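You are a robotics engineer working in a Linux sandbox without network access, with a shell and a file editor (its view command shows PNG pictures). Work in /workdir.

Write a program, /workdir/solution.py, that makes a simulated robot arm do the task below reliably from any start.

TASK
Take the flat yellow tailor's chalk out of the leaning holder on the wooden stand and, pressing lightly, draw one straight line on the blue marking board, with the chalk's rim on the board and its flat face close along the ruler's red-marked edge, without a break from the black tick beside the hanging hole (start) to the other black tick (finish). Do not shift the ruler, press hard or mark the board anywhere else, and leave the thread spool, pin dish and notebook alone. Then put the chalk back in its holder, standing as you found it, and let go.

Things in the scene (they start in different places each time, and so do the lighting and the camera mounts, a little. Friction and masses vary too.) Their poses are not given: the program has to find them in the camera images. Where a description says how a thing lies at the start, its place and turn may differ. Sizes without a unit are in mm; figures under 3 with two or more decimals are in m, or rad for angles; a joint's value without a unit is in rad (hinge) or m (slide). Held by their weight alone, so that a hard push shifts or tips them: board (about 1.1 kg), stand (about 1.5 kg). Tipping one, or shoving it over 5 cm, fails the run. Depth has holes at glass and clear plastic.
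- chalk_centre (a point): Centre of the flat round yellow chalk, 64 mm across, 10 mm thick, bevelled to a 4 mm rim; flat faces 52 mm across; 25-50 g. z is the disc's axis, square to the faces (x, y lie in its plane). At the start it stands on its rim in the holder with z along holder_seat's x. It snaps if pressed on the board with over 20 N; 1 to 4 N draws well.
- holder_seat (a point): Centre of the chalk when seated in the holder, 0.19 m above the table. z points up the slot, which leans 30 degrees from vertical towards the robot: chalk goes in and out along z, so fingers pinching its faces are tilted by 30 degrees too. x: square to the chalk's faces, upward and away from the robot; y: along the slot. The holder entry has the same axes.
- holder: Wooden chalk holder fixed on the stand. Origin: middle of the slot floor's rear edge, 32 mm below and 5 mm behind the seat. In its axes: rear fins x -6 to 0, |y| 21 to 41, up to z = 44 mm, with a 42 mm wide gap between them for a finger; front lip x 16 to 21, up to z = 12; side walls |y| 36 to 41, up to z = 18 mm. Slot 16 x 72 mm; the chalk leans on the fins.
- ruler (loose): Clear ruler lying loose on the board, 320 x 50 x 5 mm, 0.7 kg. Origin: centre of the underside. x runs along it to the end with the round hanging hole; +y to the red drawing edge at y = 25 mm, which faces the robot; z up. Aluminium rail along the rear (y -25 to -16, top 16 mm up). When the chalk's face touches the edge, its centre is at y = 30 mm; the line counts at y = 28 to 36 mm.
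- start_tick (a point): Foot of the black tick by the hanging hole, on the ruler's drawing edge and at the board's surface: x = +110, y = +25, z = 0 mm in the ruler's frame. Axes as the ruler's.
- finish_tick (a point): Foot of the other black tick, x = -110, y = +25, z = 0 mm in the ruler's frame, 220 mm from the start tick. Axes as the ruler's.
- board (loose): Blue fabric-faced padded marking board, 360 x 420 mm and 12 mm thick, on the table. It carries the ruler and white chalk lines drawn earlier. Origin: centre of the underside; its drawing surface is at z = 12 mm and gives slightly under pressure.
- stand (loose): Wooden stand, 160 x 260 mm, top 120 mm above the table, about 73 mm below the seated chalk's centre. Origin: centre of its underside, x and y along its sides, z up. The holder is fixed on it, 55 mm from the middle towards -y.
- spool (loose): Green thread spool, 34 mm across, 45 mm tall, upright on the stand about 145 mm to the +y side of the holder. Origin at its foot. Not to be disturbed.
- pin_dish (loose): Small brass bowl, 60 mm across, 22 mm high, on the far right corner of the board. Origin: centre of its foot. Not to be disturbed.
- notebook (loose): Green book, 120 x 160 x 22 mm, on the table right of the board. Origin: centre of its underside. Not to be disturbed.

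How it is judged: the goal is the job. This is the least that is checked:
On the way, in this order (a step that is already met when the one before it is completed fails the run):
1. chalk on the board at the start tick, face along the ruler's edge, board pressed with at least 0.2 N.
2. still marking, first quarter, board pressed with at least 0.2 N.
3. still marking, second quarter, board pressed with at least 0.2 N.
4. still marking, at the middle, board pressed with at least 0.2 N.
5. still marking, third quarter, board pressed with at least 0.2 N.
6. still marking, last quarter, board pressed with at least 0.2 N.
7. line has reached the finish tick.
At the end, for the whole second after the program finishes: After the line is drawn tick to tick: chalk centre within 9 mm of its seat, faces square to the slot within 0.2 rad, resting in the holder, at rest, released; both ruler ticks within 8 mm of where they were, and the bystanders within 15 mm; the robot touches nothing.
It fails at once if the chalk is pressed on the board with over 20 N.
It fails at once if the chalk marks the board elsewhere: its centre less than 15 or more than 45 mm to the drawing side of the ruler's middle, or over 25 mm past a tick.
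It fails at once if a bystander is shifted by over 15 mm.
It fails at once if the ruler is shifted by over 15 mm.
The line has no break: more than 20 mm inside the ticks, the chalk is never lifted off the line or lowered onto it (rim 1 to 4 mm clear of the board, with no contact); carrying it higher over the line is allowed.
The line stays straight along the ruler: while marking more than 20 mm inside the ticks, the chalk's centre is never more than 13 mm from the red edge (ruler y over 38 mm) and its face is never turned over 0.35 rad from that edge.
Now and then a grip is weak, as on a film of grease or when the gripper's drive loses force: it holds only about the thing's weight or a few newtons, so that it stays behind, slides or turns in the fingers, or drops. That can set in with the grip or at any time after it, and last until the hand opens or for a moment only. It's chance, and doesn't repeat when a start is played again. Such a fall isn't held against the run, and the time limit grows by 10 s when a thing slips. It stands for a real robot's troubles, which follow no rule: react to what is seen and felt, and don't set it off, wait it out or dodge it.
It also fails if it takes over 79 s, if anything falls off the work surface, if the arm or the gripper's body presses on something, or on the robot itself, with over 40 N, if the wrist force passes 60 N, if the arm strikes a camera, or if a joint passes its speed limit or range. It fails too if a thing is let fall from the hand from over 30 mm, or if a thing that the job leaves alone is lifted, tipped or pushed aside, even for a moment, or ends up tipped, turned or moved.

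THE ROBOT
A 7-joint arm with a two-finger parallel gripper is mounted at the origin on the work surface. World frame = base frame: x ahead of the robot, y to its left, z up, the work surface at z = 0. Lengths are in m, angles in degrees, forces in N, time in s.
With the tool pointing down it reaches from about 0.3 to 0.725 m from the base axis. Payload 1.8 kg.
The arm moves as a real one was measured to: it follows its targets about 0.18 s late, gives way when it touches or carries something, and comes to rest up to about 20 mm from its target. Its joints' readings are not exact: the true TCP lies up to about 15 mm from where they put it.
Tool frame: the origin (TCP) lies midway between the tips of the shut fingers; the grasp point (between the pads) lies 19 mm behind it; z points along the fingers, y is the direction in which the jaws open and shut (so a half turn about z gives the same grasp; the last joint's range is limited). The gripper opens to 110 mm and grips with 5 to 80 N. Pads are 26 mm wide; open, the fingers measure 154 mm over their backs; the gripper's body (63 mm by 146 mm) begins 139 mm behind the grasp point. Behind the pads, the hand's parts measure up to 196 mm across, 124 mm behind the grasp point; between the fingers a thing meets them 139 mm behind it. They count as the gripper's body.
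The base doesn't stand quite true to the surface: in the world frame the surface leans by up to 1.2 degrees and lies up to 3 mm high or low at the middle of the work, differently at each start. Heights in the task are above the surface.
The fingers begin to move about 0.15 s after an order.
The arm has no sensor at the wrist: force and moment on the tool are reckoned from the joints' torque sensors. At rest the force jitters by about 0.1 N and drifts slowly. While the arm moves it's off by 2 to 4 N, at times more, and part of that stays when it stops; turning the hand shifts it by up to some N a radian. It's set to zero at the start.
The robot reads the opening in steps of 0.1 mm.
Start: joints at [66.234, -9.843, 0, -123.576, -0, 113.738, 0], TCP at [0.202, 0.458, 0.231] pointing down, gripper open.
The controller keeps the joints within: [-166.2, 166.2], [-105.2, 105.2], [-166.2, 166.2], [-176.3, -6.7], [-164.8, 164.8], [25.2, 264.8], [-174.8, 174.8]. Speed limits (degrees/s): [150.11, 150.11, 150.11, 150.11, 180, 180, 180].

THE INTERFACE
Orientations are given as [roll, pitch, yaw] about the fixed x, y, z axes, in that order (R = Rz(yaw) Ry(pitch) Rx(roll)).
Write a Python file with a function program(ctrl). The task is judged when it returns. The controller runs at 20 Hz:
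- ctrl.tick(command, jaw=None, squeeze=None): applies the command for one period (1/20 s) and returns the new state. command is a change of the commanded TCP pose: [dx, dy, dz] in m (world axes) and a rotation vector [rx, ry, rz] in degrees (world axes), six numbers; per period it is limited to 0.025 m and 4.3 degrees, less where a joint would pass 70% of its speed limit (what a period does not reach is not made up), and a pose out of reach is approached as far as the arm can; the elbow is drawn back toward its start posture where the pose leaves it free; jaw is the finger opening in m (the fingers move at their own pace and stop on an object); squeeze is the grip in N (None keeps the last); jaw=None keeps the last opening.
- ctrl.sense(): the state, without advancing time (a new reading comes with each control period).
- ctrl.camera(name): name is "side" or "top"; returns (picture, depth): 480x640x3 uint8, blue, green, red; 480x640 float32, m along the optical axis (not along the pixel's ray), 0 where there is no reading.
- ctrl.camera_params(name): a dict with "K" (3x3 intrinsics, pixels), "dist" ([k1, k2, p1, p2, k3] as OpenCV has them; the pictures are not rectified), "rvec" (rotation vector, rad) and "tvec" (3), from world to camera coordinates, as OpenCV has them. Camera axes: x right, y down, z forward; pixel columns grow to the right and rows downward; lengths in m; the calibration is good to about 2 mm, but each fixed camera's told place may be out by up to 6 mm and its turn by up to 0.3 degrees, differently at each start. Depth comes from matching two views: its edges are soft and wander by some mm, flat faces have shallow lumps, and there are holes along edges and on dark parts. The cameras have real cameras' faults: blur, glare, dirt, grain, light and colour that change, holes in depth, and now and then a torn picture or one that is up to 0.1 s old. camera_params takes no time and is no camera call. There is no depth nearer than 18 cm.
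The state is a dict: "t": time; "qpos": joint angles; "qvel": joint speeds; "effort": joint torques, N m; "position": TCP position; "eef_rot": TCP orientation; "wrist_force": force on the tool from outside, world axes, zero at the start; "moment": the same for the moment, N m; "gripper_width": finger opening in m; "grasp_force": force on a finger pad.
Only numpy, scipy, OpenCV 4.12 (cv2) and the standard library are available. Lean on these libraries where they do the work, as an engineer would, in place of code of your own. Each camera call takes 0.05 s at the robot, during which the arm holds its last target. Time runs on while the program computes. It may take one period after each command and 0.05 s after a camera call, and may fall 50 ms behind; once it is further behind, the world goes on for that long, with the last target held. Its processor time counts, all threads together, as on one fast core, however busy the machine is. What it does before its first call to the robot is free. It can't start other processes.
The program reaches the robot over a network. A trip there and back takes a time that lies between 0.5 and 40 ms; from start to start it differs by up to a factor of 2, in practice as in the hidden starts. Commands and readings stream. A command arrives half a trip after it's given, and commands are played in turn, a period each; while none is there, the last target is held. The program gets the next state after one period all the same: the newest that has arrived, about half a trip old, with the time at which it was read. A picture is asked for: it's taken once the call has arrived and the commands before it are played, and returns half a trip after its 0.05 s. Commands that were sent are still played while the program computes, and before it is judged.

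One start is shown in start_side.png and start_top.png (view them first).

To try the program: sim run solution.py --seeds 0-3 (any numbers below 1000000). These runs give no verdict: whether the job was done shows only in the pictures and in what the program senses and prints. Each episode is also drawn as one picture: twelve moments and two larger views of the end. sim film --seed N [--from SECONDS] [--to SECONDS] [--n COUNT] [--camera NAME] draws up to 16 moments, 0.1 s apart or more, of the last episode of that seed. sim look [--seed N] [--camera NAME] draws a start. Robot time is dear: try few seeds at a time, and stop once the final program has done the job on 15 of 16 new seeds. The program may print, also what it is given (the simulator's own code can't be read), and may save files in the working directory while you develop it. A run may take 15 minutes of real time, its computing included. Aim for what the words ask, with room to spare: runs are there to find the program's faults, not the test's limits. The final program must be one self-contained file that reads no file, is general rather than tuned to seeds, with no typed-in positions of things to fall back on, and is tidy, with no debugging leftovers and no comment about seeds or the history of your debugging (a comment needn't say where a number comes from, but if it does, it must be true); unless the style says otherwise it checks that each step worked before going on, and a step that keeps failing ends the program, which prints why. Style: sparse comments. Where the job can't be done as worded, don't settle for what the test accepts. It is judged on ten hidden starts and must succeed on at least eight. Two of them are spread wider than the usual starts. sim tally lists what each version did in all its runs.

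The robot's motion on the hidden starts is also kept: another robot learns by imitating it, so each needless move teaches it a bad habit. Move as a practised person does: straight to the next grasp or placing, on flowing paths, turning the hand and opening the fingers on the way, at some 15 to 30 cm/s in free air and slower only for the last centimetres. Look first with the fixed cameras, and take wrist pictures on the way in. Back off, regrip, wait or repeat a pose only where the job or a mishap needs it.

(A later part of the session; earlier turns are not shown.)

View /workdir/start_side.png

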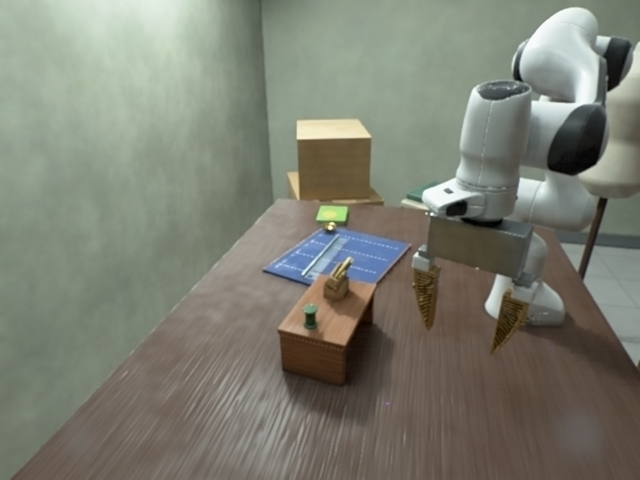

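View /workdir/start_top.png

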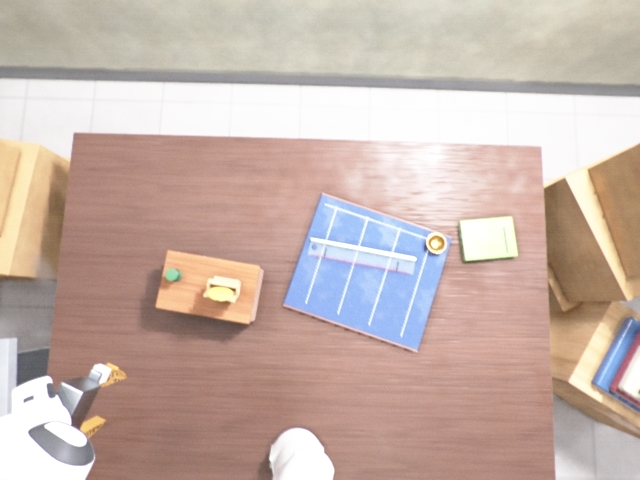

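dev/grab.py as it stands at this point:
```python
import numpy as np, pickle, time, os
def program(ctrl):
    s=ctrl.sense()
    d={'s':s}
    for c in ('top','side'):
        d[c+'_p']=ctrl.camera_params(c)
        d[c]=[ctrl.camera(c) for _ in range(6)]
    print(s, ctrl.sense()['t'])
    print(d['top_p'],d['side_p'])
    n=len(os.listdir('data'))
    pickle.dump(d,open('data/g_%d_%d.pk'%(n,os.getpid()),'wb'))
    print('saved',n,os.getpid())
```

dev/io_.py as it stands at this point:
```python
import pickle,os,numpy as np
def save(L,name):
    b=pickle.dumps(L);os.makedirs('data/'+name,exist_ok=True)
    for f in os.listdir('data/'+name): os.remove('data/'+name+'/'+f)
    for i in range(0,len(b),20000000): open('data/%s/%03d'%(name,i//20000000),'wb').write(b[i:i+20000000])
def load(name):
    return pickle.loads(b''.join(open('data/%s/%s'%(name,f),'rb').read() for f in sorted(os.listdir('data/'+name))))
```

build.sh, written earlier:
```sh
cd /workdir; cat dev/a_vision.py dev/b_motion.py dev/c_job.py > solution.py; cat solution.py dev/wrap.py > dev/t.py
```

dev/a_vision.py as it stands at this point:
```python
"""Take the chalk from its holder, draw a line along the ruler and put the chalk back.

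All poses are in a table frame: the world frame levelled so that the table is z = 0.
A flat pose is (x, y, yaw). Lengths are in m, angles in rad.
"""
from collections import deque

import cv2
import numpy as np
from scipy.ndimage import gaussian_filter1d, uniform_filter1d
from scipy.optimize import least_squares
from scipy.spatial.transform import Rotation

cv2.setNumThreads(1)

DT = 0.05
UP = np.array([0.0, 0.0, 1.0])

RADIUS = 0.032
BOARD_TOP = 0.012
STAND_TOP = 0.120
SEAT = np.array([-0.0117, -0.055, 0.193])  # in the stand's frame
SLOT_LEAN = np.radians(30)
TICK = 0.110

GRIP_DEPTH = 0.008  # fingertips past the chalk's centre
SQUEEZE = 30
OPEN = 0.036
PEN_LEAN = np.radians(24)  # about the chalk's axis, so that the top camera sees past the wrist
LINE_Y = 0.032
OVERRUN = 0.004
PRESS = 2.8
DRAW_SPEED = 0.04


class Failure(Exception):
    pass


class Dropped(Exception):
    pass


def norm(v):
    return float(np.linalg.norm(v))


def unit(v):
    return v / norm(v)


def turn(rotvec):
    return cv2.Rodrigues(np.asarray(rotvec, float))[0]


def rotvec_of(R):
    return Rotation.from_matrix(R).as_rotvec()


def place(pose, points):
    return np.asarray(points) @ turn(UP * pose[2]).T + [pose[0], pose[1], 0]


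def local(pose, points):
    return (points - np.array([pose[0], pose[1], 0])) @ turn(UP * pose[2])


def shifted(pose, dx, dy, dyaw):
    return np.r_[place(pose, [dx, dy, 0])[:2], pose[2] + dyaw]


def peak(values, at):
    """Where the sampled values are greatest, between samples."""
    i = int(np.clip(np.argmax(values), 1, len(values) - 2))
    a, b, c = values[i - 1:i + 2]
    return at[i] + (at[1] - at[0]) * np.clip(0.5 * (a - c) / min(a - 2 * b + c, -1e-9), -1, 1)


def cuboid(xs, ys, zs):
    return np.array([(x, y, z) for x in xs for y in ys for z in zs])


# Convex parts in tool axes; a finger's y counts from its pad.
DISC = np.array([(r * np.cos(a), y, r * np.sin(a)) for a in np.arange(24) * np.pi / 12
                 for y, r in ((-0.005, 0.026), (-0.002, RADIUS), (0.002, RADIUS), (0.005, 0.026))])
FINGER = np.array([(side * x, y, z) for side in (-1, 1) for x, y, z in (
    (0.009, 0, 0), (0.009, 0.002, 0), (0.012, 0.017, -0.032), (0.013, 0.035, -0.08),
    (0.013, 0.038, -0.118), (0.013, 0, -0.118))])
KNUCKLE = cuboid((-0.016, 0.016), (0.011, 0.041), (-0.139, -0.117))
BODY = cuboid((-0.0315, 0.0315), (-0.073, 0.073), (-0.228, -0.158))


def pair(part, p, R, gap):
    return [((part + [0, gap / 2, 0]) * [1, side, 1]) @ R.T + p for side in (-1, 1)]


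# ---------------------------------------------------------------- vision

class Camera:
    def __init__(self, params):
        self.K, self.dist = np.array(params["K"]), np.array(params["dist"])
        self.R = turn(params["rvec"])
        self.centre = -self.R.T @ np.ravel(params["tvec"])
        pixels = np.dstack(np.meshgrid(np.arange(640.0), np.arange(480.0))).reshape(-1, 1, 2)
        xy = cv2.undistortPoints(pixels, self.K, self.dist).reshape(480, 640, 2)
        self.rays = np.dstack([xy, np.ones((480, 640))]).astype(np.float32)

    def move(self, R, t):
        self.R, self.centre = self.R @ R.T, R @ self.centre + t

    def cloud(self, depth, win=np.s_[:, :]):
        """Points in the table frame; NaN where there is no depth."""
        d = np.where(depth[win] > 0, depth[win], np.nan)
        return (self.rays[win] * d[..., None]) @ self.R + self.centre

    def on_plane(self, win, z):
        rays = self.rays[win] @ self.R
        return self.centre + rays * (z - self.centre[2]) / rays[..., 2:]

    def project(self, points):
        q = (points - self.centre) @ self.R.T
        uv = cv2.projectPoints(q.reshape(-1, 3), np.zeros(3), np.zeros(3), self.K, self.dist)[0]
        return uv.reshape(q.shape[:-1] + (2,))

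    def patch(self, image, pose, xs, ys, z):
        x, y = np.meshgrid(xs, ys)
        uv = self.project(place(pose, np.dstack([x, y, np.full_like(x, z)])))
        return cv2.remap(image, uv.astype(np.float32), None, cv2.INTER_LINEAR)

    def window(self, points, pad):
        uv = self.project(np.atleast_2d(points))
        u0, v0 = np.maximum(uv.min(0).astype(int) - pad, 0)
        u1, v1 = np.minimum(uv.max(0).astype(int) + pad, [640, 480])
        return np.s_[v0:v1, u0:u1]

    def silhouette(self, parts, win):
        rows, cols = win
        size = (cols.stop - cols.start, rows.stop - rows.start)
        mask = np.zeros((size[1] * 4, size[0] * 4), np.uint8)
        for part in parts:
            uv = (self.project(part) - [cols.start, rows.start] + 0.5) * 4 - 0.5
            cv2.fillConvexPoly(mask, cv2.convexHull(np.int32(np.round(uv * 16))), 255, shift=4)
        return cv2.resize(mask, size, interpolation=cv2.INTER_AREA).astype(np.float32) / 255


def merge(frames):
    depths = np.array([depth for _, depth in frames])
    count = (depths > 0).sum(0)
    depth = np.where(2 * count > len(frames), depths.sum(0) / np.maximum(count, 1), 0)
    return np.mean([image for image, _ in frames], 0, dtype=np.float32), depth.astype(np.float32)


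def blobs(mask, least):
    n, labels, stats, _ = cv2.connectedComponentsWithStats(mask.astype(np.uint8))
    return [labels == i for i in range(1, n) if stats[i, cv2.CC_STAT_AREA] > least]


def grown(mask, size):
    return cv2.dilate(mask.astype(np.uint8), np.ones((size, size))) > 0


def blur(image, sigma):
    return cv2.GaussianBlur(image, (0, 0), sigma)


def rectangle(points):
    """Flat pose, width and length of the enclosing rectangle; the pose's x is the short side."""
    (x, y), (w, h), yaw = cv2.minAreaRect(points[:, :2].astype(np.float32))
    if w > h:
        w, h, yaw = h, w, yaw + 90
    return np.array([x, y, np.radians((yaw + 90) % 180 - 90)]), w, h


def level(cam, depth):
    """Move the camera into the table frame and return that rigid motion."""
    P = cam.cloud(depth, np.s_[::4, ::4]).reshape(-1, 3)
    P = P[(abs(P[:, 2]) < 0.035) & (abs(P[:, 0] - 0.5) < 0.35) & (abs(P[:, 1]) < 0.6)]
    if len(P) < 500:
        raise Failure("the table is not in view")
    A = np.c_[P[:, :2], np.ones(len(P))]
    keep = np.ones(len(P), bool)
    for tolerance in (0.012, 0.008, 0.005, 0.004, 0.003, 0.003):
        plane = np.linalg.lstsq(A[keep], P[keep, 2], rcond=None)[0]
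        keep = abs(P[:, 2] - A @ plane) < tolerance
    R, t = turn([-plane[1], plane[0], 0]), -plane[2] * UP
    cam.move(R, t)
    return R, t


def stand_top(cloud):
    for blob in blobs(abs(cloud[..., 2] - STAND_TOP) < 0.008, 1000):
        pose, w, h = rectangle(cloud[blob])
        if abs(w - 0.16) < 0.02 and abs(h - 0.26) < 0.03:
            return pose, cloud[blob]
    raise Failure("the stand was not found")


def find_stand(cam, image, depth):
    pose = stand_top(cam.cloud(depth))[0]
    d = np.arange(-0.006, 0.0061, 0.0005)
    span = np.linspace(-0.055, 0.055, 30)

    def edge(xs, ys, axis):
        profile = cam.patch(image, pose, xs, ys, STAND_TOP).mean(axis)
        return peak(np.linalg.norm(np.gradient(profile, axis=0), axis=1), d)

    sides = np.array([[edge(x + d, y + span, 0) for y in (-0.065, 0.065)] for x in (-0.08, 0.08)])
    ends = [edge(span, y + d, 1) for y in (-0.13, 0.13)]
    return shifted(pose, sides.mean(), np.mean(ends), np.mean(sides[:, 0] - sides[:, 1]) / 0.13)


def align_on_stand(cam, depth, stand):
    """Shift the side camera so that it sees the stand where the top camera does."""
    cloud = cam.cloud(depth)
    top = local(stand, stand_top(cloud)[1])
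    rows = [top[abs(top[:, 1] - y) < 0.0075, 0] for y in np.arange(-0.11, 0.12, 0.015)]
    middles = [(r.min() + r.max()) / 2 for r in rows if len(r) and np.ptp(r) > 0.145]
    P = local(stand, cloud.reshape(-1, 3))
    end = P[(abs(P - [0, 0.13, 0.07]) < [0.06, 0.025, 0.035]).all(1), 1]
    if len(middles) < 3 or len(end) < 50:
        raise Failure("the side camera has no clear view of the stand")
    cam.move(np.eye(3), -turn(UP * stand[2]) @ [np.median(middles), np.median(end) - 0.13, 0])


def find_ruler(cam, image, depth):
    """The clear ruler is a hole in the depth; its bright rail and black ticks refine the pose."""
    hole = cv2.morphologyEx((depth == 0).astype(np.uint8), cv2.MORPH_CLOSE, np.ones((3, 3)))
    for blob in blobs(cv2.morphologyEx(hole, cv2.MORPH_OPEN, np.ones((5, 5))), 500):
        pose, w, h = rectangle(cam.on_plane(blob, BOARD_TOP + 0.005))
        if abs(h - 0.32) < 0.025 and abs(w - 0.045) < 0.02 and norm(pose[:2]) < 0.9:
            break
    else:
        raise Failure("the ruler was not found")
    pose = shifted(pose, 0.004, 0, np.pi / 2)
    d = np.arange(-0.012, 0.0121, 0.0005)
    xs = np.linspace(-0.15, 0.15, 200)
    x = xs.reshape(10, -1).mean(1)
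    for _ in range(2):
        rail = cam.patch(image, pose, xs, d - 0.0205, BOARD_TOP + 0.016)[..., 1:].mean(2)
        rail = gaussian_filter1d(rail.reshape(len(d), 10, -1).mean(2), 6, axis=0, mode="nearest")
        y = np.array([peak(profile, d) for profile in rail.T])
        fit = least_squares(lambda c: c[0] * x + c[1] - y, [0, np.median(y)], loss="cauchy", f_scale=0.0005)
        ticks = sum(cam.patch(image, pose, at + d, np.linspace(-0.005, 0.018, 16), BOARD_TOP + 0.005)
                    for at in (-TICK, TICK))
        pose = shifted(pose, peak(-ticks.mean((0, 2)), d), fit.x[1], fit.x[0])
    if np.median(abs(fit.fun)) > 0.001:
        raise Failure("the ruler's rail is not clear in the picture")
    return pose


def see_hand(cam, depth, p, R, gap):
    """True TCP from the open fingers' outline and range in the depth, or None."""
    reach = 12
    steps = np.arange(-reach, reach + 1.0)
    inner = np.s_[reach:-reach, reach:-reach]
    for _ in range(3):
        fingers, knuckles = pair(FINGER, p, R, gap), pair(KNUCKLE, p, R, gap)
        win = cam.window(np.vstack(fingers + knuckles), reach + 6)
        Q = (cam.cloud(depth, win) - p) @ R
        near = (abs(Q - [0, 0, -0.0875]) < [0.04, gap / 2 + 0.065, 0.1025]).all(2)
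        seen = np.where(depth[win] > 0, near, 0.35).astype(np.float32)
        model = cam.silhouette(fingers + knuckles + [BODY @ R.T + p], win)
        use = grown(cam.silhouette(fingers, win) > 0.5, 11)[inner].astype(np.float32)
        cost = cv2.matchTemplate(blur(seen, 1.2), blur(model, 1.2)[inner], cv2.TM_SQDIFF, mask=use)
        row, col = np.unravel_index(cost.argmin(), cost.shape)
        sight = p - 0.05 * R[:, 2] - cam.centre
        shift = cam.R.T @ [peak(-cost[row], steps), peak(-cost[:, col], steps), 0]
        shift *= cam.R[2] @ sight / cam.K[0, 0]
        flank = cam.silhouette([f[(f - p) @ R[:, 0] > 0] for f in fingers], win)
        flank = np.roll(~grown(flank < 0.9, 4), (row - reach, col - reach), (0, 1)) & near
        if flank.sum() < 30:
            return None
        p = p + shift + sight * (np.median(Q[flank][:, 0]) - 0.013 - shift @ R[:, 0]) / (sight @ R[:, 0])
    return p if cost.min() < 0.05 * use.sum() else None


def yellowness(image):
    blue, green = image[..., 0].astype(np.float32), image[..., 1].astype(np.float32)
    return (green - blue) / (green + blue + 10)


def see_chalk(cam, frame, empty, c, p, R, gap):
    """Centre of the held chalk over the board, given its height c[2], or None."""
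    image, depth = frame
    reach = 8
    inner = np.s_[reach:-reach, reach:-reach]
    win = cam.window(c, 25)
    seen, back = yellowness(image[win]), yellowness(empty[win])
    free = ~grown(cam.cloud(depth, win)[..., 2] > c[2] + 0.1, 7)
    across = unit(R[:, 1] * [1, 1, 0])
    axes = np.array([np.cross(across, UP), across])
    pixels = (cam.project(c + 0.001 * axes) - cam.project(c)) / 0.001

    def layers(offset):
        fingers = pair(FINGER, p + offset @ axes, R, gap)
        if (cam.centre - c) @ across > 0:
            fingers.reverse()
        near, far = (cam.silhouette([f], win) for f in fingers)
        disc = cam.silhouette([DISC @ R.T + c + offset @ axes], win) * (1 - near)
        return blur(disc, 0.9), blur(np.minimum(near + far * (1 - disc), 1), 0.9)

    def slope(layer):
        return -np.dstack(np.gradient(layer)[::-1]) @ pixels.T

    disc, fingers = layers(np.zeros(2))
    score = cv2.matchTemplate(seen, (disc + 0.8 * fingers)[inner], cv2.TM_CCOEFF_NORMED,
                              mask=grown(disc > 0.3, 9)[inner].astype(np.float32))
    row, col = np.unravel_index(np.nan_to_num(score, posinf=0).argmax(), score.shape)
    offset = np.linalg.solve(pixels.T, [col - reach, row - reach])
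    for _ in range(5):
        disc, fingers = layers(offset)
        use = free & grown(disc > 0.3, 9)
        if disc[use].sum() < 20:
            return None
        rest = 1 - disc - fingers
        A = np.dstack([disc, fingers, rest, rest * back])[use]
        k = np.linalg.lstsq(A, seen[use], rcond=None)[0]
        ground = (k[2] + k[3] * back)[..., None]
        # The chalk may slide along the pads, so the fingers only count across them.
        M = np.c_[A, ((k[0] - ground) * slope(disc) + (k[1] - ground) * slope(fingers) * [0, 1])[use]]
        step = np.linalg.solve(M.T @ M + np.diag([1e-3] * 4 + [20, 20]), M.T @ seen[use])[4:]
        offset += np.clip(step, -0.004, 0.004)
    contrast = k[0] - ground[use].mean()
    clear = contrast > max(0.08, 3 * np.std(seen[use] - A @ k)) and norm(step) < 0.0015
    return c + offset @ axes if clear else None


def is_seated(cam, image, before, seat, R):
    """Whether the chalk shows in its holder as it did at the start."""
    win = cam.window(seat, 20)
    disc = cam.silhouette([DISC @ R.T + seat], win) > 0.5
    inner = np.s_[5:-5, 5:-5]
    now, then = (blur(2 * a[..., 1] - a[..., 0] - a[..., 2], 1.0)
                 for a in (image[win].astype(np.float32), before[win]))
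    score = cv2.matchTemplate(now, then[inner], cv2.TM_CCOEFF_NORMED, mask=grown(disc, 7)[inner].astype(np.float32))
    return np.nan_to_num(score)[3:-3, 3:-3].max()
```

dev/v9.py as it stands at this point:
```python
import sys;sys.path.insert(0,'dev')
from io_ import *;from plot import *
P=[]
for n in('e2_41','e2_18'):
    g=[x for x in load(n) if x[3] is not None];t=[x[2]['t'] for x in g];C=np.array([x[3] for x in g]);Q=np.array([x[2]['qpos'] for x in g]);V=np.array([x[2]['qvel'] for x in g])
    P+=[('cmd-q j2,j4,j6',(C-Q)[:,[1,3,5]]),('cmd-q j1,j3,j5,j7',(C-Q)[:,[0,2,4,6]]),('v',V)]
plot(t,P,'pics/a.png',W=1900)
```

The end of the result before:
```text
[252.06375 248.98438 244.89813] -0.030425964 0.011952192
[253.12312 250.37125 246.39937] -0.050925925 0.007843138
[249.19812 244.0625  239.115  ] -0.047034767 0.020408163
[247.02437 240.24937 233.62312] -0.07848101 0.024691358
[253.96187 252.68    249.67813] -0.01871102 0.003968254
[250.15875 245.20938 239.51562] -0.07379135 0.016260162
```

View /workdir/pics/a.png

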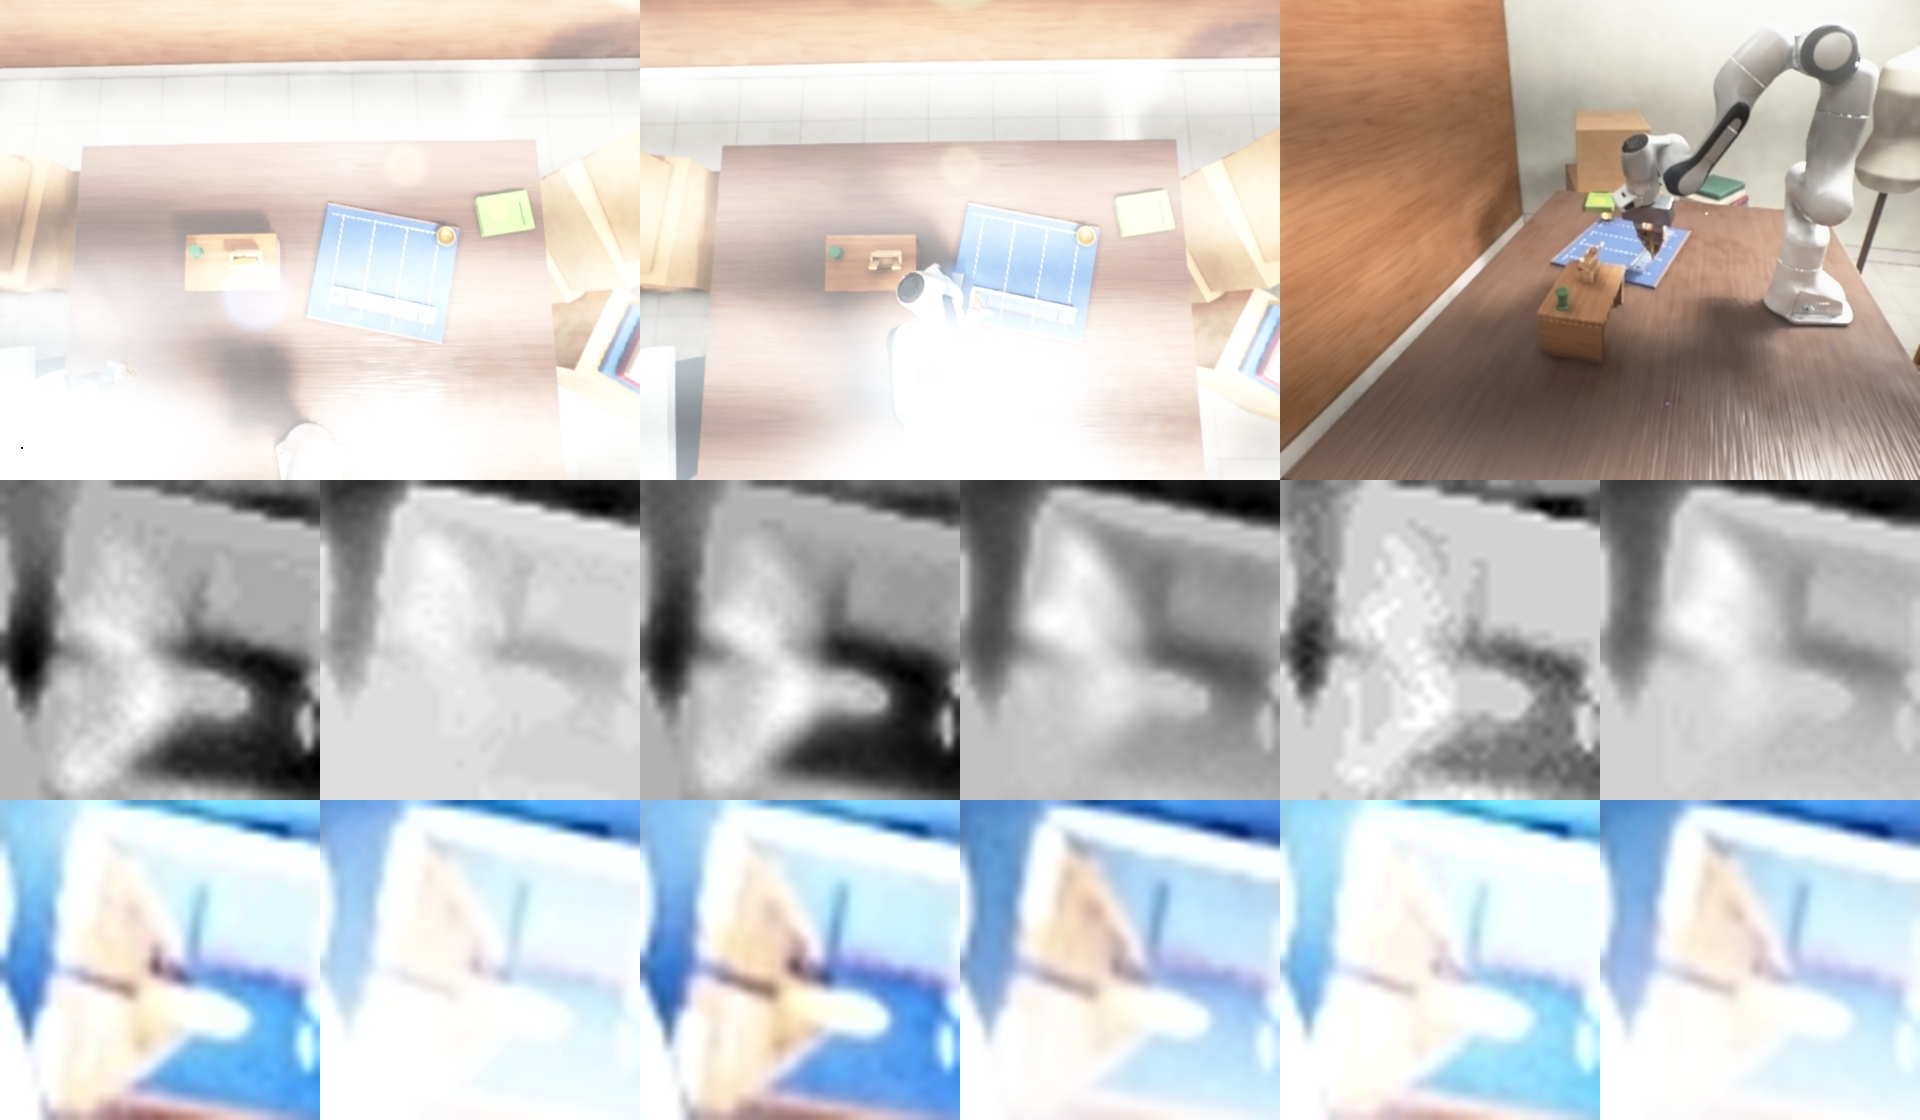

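```bash
cd /workdir; cat > dev/grab.py <<'E'
import pickle
def program(ctrl):
    d={c+'_p':ctrl.camera_params(c) for c in('top','side')}
    d['top']=[ctrl.camera('top') for _ in range(4)];d['side']=[ctrl.camera('side') for _ in range(3)];d['s']=ctrl.sense()
    n='g%04d'%(abs(d['top_p']['tvec'][0]*1e6+d['top_p']['tvec'][1]*1e7)%10000)
    pickle.dump(d,open('data/%s.pk'%n,'wb'));print(n)
E
sim run dev/grab.py --seeds 11-46 | grep -o "g[0-9]\{4\}" > dev/gl.txt
python3 - <<'E'
s=open('dev/a_vision.py').read()
a=s.index('def yellowness');b=s.index('def see_chalk')
s=s[:a]+'''def yellowness(image):
    blue, warm = image[..., 0].astype(np.float32), image[..., 1:].mean(2, dtype=np.float32)
    return (warm - blue) / (warm + blue + 10)


'''+s[b:]
s=s.replace('''    seen, back = yellowness(image[win]), yellowness(empty[win])
''','''    seen, back = (y / (y.std() + 1e-4) for y in (yellowness(image[win]), yellowness(empty[win])))
''').replace("[1e-3] * 4 + [20, 20]","[1e-3] * 4 + [1e3, 1e3]").replace("contrast > max(0.08, 3 * np.std(seen[use] - A @ k))","contrast > max(0.4, 3 * np.std(seen[use] - A @ k))")
a=s.index('def is_seated')
s=s[:a]+'''def is_seated(cam, depth, seat, R):
    """Whether the chalk's upper face lies where it does when it leans in the holder."""
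    win = cam.window(seat, 20)
    face = cam.silhouette([DISC * [0.65, 0, 0.65] @ R.T + seat + 0.005 * R[:, 1]], win) > 0.5
    off = (cam.cloud(depth, win)[face] - seat) @ R[:, 1] - 0.005
    return off

'''
open('dev/a_vision.py','w').write(s)
E
sh dev/build.sh; cat > dev/v11.py <<'E'
import sys,pickle;sys.path[:0]=['dev','.']
from io_ import *;import cv2,solution as S
np.set_printoptions(precision=1,suppress=True,linewidth=170)
T=[]
for i,n in enumerate(open('dev/gl.txt').read().split()):
  d=pickle.load(open(f'data/{n}.pk','rb'));cam,sc=S.Camera(d['top_p']),S.Camera(d['side_p']);im,de=S.merge(d['top']);d2=S.merge(d['side'])[1]
  T.append(cv2.resize(im[130:390,120:520],None,fx=.8,fy=.8,interpolation=cv2.INTER_AREA))
  try:
    R,t=S.level(cam,de);S.level(sc,d2);sp=S.find_stand(cam,im,de);rp=S.find_ruler(cam,im,de);S.align_on_stand(sc,d2,sp)
    s=d['s'];p=R@s['position']+t;h=S.see_hand(sc,d2,p-[0,0,.008],R@S.Rotation.from_euler('xyz',s['eef_rot'],degrees=True).as_matrix(),s['gripper_width'])
    ys=np.arange(.012,.035,.0005);o=[]
    for xs in(np.arange(-.135,0,.001),np.arange(0,.135,.001)):
        red=cam.patch(im,rp,xs,ys,.017).mean(1);hole=cam.patch((de==0).astype(np.float32),rp,xs,ys,.017).mean(1)
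        o+=[S.peak(red[:,2]-red[:,1],ys),ys[0]+hole.sum()*.0005/hole[:8].mean()]
    slot=S.turn(S.UP*sp[2])@S.turn([0,-S.SLOT_LEAN,0]);off=S.is_seated(cam,d['top'][0][1],S.place(sp,S.SEAT),slot[:,[1,0,2]]*[1,1,-1])
    c=S.stand_top(cam.cloud(de))[0]
    print(i+11,sp.round(2).tolist(),rp.round(2).tolist(),'st',(sp-c)*[1e3,1e3,57],'red',np.array(o[::2])*1e3,'hole',np.array(o[1::2])*1e3,'hand',None if h is None else (h-p)*1e3,'seat',np.nanpercentile(off,[10,50,90])*1e3,np.isnan(off).sum())
  except Exception as e: print(i+11,repr(e))
cv2.imwrite('pics/a.png',np.vstack([np.hstack(T[i:i+6]) for i in range(0,36,6)]).astype(np.uint8))
for n in('r9922','r6709','r6913','r3160'):
    L=load(n);cam=S.Camera(L['top_p']);im,de=S.merge([p[1] for p in L['pics'][:4]]);S.level(cam,de);N=L['notes'];rp=[x[4] for x in N if x[0]=='find_ruler'][0];sp=[x[4] for x in N if x[0]=='find_stand'][0];o=[]
    for x in [x for x in N if x[0]=='see_chalk'][:8]:
        r=S.see_chalk(cam,L['pics'][x[2]-1][1],im,*x[3]);o.append([np.nan]*2 if r is None else ((r-(x[3][0] if x[4] is None else x[4]))@S.turn(S.UP*rp[2]))[:2]*1e3)
    slot=S.turn(S.UP*sp[2])@S.turn([0,-S.SLOT_LEAN,0])
    print(n,np.array(o).T,[np.nanpercentile(S.is_seated(cam,L['pics'][k][1][1],S.place(sp,S.SEAT),slot[:,[1,0,2]]*[1,1,-1]),[10,50,90])*1e3 for k in(x[2]-1,-1)])
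E
python3 dev/v11.py
```

View /workdir/pics/a.png

```text
11 [0.53, 0.21, 0.01] [0.41, -0.23, 1.35] st [-3.1 -2.4  0.3] red [19.6 20.5] hole [21.4 21.7] hand [-15.1 -10.8  -8.5] seat [2.3 3.8 5.1] 0
12 [0.5, 0.4, 0.02] [0.64, -0.23, 1.41] st [-1.8  1.  -0.4] red [22.8 23.2] hole [24.3 23.9] hand [ -7.1  -6.3 -13.9] seat [0.5 2.1 3.7] 0
13 [0.61, 0.23, 0.16] [0.49, -0.26, 0.99] st [-0.6  0.8 -0.5] red [23.1 23.2] hole [23.4 24. ] hand [-4.5 -2.7 -6.6] seat [-1.   1.   2.8] 0
14 [0.51, 0.38, -0.22] [0.6, -0.1, 1.71] st [ 1.2  0.8 -0.2] red [23.9 23.7] hole [24.1 23.9] hand [-11.2  -2.8  -6.7] seat [0.5 2.3 4.8] 2
15 [0.59, 0.24, 0.18] [0.53, -0.22, 0.76] st [-0.6 -3.6  0.3] red [23.9 24.1] hole [24.2 24.3] hand [-5.4 -6.1 -8. ] seat [2.2 3.5 5. ] 0
16 [0.57, 0.36, 0.1] [0.69, -0.03, 1.61] st [-1.2  2.2 -0.3] red [22.9 23.2] hole [23.6 24.3] hand [-11.5 -11.1 -12.1] seat [0.5 1.6 3.4] 1
17 [0.61, 0.33, 0.05] [0.44, -0.17, 1.6] st [-2.3  0.2 -0.1] red [22.3 23.5] hole [21.9 23.3] hand [-15.   -1.   -9.5] seat [0.1 1.1 2.4] 0
18 [0.64, 0.27, 0.12] [0.45, -0.23, 1.05] st [-0.7  1.2 -0.5] red [18.7 20.4] hole [20.3 21.8] hand [ -6.2  -3.7 -14.3] seat [2.  3.3 4.4] 0
19 [0.45, 0.26, -0.03] [0.5, -0.19, 1.06] st [-1.3  2.  -0.4] red [23.4 23.4] hole [24.  23.9] hand [ -5.1  -0.5 -14.7] seat [-1.3  0.2  2. ] 1
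20 [0.54, 0.24, -0.12] [0.49, -0.25, 1.7] st [ 0.5  0.2 -0.2] red [21.8 22.3] hole [21.6 22.7] hand [ -9.4 -11.5  -6. ] seat [-1.   1.4  3.2] 0
21 [0.53, 0.38, 0.08] [0.59, -0.17, 1.24] st [ 0.6 -0.3  1.1] red [22.9 23.4] hole [24.  23.8] hand [-3.8 -1.8 -1.3] seat [0.7 2.3 3.8] 0
22 [0.49, 0.22, -0.23] [0.41, -0.23, 1.33] st [-0.7  1.8  0.3] red [23.2 23.4] hole [23.1 23.2] hand [ -6.1 -10.   -6.1] seat [-0.4  1.5  2.9] 0
23 [0.57, 0.24, -0.08] [0.66, -0.23, 1.34] st [-1.3  1.7 -0.6] red [23.6 23.8] hole [25.6 24.5] hand [ -5.6 -13.4  -7.9] seat [2.  4.  5.2] 0
24 [0.59, 0.29, -0.05] [0.57, -0.09, 1.03] st [-0.6  1.9 -0.1] red [22.5 22.7] hole [23.4 23.3] hand [-12.6   0.2  -9.6] seat [2.1 3.7 4.9] 0
25 [0.57, 0.33, 0.21] [0.45, -0.28, 1.11] st [-0.8  2.3 -0. ] red [23.8 24.5] hole [24.1 24.6] hand [-14.6  -4.7 -15. ] seat [-0.5  0.5  1.7] 0
26 [0.53, 0.19, -0.08] [0.44, -0.21, 0.89] st [0.3 0.9 0.1] red [22.7 23.4] hole [22.6 23.5] hand [-12.   -4.5 -21.2] seat [-1.3  0.6  2.2] 2
27 [0.5, 0.43, -0.16] [0.49, -0.2, 1.69] st [ 0.  -0.4 -0.3] red [24.4 24.8] hole [24.4 25. ] hand [ -4.1  -6.7 -14.5] seat [-1.9  0.2  2.3] 0
28 [0.45, 0.29, 0.16] [0.66, -0.11, 1.93] st [-0.3 -0.9 -0.2] red [23.6 23.4] hole [24.6 24.2] hand [-11.5  -1.   -7.1] seat [-0.4  1.8  4.3] 1
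29 [0.53, 0.35, 0.06] [0.48, -0.0, 1.4] st [-0.4  0.2 -0.3] red [22.9 23.2] hole [23.1 23.9] hand [-10.4  -4.8 -11.1] seat [-2.  -0.7  1.2] 0
30 [0.51, 0.31, 0.07] [0.45, -0.22, 1.27] st [-1.7 -0.  -0.4] red [23.6 23.7] hole [23.5 24.1] hand [-12.   -8.  -17.9] seat [-0.3  1.3  3.1] 0
31 [0.56, 0.19, 0.24] [0.66, -0.24, 0.89] st [-2.3 -1.6 -0.1] red [22.2 22.9] hole [22.8 24. ] hand [-2.1 -6.9 -8.8] seat [3.1 6.3 7.6] 1
32 [0.6, 0.21, 0.02] [0.46, -0.16, 1.77] st [-1.4 -0.   0.3] red [23.  23.1] hole [22.8 22.8] hand [-9.5  2.1 -2.6] seat [0.7 1.8 3.1] 1
33 [0.47, 0.26, -0.23] [0.62, -0.11, 1.86] st [ 0.2 -0.6 -0.1] red [22.5 22.6] hole [22.8 23.7] hand [-5.8 -6.8 -2.4] seat [0.1 2.4 4.1] 0
34 [0.53, 0.36, 0.09] [0.45, -0.19, 1.7] st [-2.1  1.7 -0.1] red [23.2 23.4] hole [22.9 23.7] hand [-10.3  -8.8 -10.3] seat [-1.2 -0.   2. ] 1
35 [0.5, 0.4, -0.17] [0.55, -0.27, 1.21] st [0.1 0.2 0.3] red [21.5 22.1] hole [22.4 23.1] hand [-8.5 -5.4 -3. ] seat [-1.   0.8  2.8] 0
36 [0.6, 0.23, -0.04] [0.57, -0.21, 1.71] st [-0.9  0.5  0.1] red [23.8 24.2] hole [24.4 25. ] hand [-8.5 -9.6 -6.6] seat [2.2 3.6 4.7] 0
37 [0.5, 0.17, 0.1] [0.58, -0.24, 1.36] st [-0.2 -1.3 -0.5] red [22.5 22.7] hole [23.4 23.4] hand [ -5.2 -10.4  -7.1] seat [0.3 1.8 3.7] 2
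38 [0.5, 0.22, -0.21] [0.52, -0.16, 1.27] st [-0.3  0.9 -1. ] red [24.4 24.3] hole [25.3 24.4] hand [ -3.   -1.4 -14.4] seat [-2.3  1.1  3.1] 0
39 [0.56, 0.26, 0.08] [0.63, -0.08, 1.48] st [-1.1  1.9  0.2] red [23.8 23.7] hole [24.2 24.4] hand [ -7.7  -6.3 -14.3] seat [-0.1  0.8  2.1] 0
40 [0.56, 0.27, -0.19] [0.49, -0.23, 1.25] st [-0.7  2.9 -0.3] red [22.9 23. ] hole [23.1 23.4] hand [-11.3  -5.6 -19.4] seat [-0.8  0.9  2.4] 0
41 [0.55, 0.29, 0.18] [0.65, -0.16, 1.25] st [-0.8  1.1  0.4] red [23.5 23.8] hole [25.2 24.7] hand [-12.6  -1.5  -6.3] seat [2.  3.9 5.3] 0
42 [0.64, 0.26, 0.21] [0.47, -0.23, 1.54] st [-1.  -3.8  0.2] red [24.3 24.3] hole [24.4 23.9] hand [ -4.7 -12.7  -5.2] seat [-0.1  1.3  3. ] 0
43 [0.56, 0.2, 0.2] [0.49, -0.28, 1.4] st [-1.5  0.2 -0. ] red [22.8 22.7] hole [22.5 22.5] hand [-10.5  -2.4  -4.5] seat [-1.5  0.6  3. ] 0
44 [0.49, 0.38, -0.04] [0.48, -0.19, 1.23] st [ 0.5  2.4 -0.1] red [22.9 23.2] hole [23.  23.6] hand [ -5.3  -8.1 -11.3] seat [-2.1 -0.4  1.4] 1
45 [0.47, 0.36, 0.17] [0.56, -0.05, 1.89] st [-2.   1.8 -0. ] red [22.  21.8] hole [22.6 22.8] hand [ -4.3 -10.8 -10.4] seat [1.3 2.5 3.7] 0
46 [0.56, 0.38, -0.01] [0.54, -0.28, 1.58] st [-2.7  0.5 -1.6] red [23.4 22.7] hole [23.5 22.6] hand [ -6.5  -6.3 -16.3] seat [2.1 3.7 5.6] 0
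r9922 [[4.1 2.7 5.1 4.2 3.2 2.2]
 [5.5 8.1 5.3 6.7 5.4 7.5]] [array([-20.2, -12.5,  -6.6]), array([-20.2, -12.5,  -6.6])]
r6709 [[-0.6 -0.6 -0.4 -0.6 -0.4 -0.7 -0.2 -0. ]
 [ 0.3  0.4  0.2  0.3  0.3  0.3  0.3  0.4]] [array([-23.9, -14.6,  -7. ]), array([-0.1,  1.4,  2.9])]
r6913 [[-0.9 -0.5 -0.4 -0.  -0.5 -0.3 -0.3 -0.2]
 [ 0.1  0.2  0.2  0.5  0.2  0.7  0.5  0.4]] [array([-20.8, -12.8,  -6.1]), array([-2.2, -0.7,  0.8])]
r3160 [[-0.5 -0.5  0.   0.3  0.2  0.6  0.   0.3]
 [ 0.5  0.5  0.5  0.6  0.7  0.7  0.8  0.6]] [array([-39.2, -18.9,  -8.7]), array([-2.9, -1.1,  0.8])]
```

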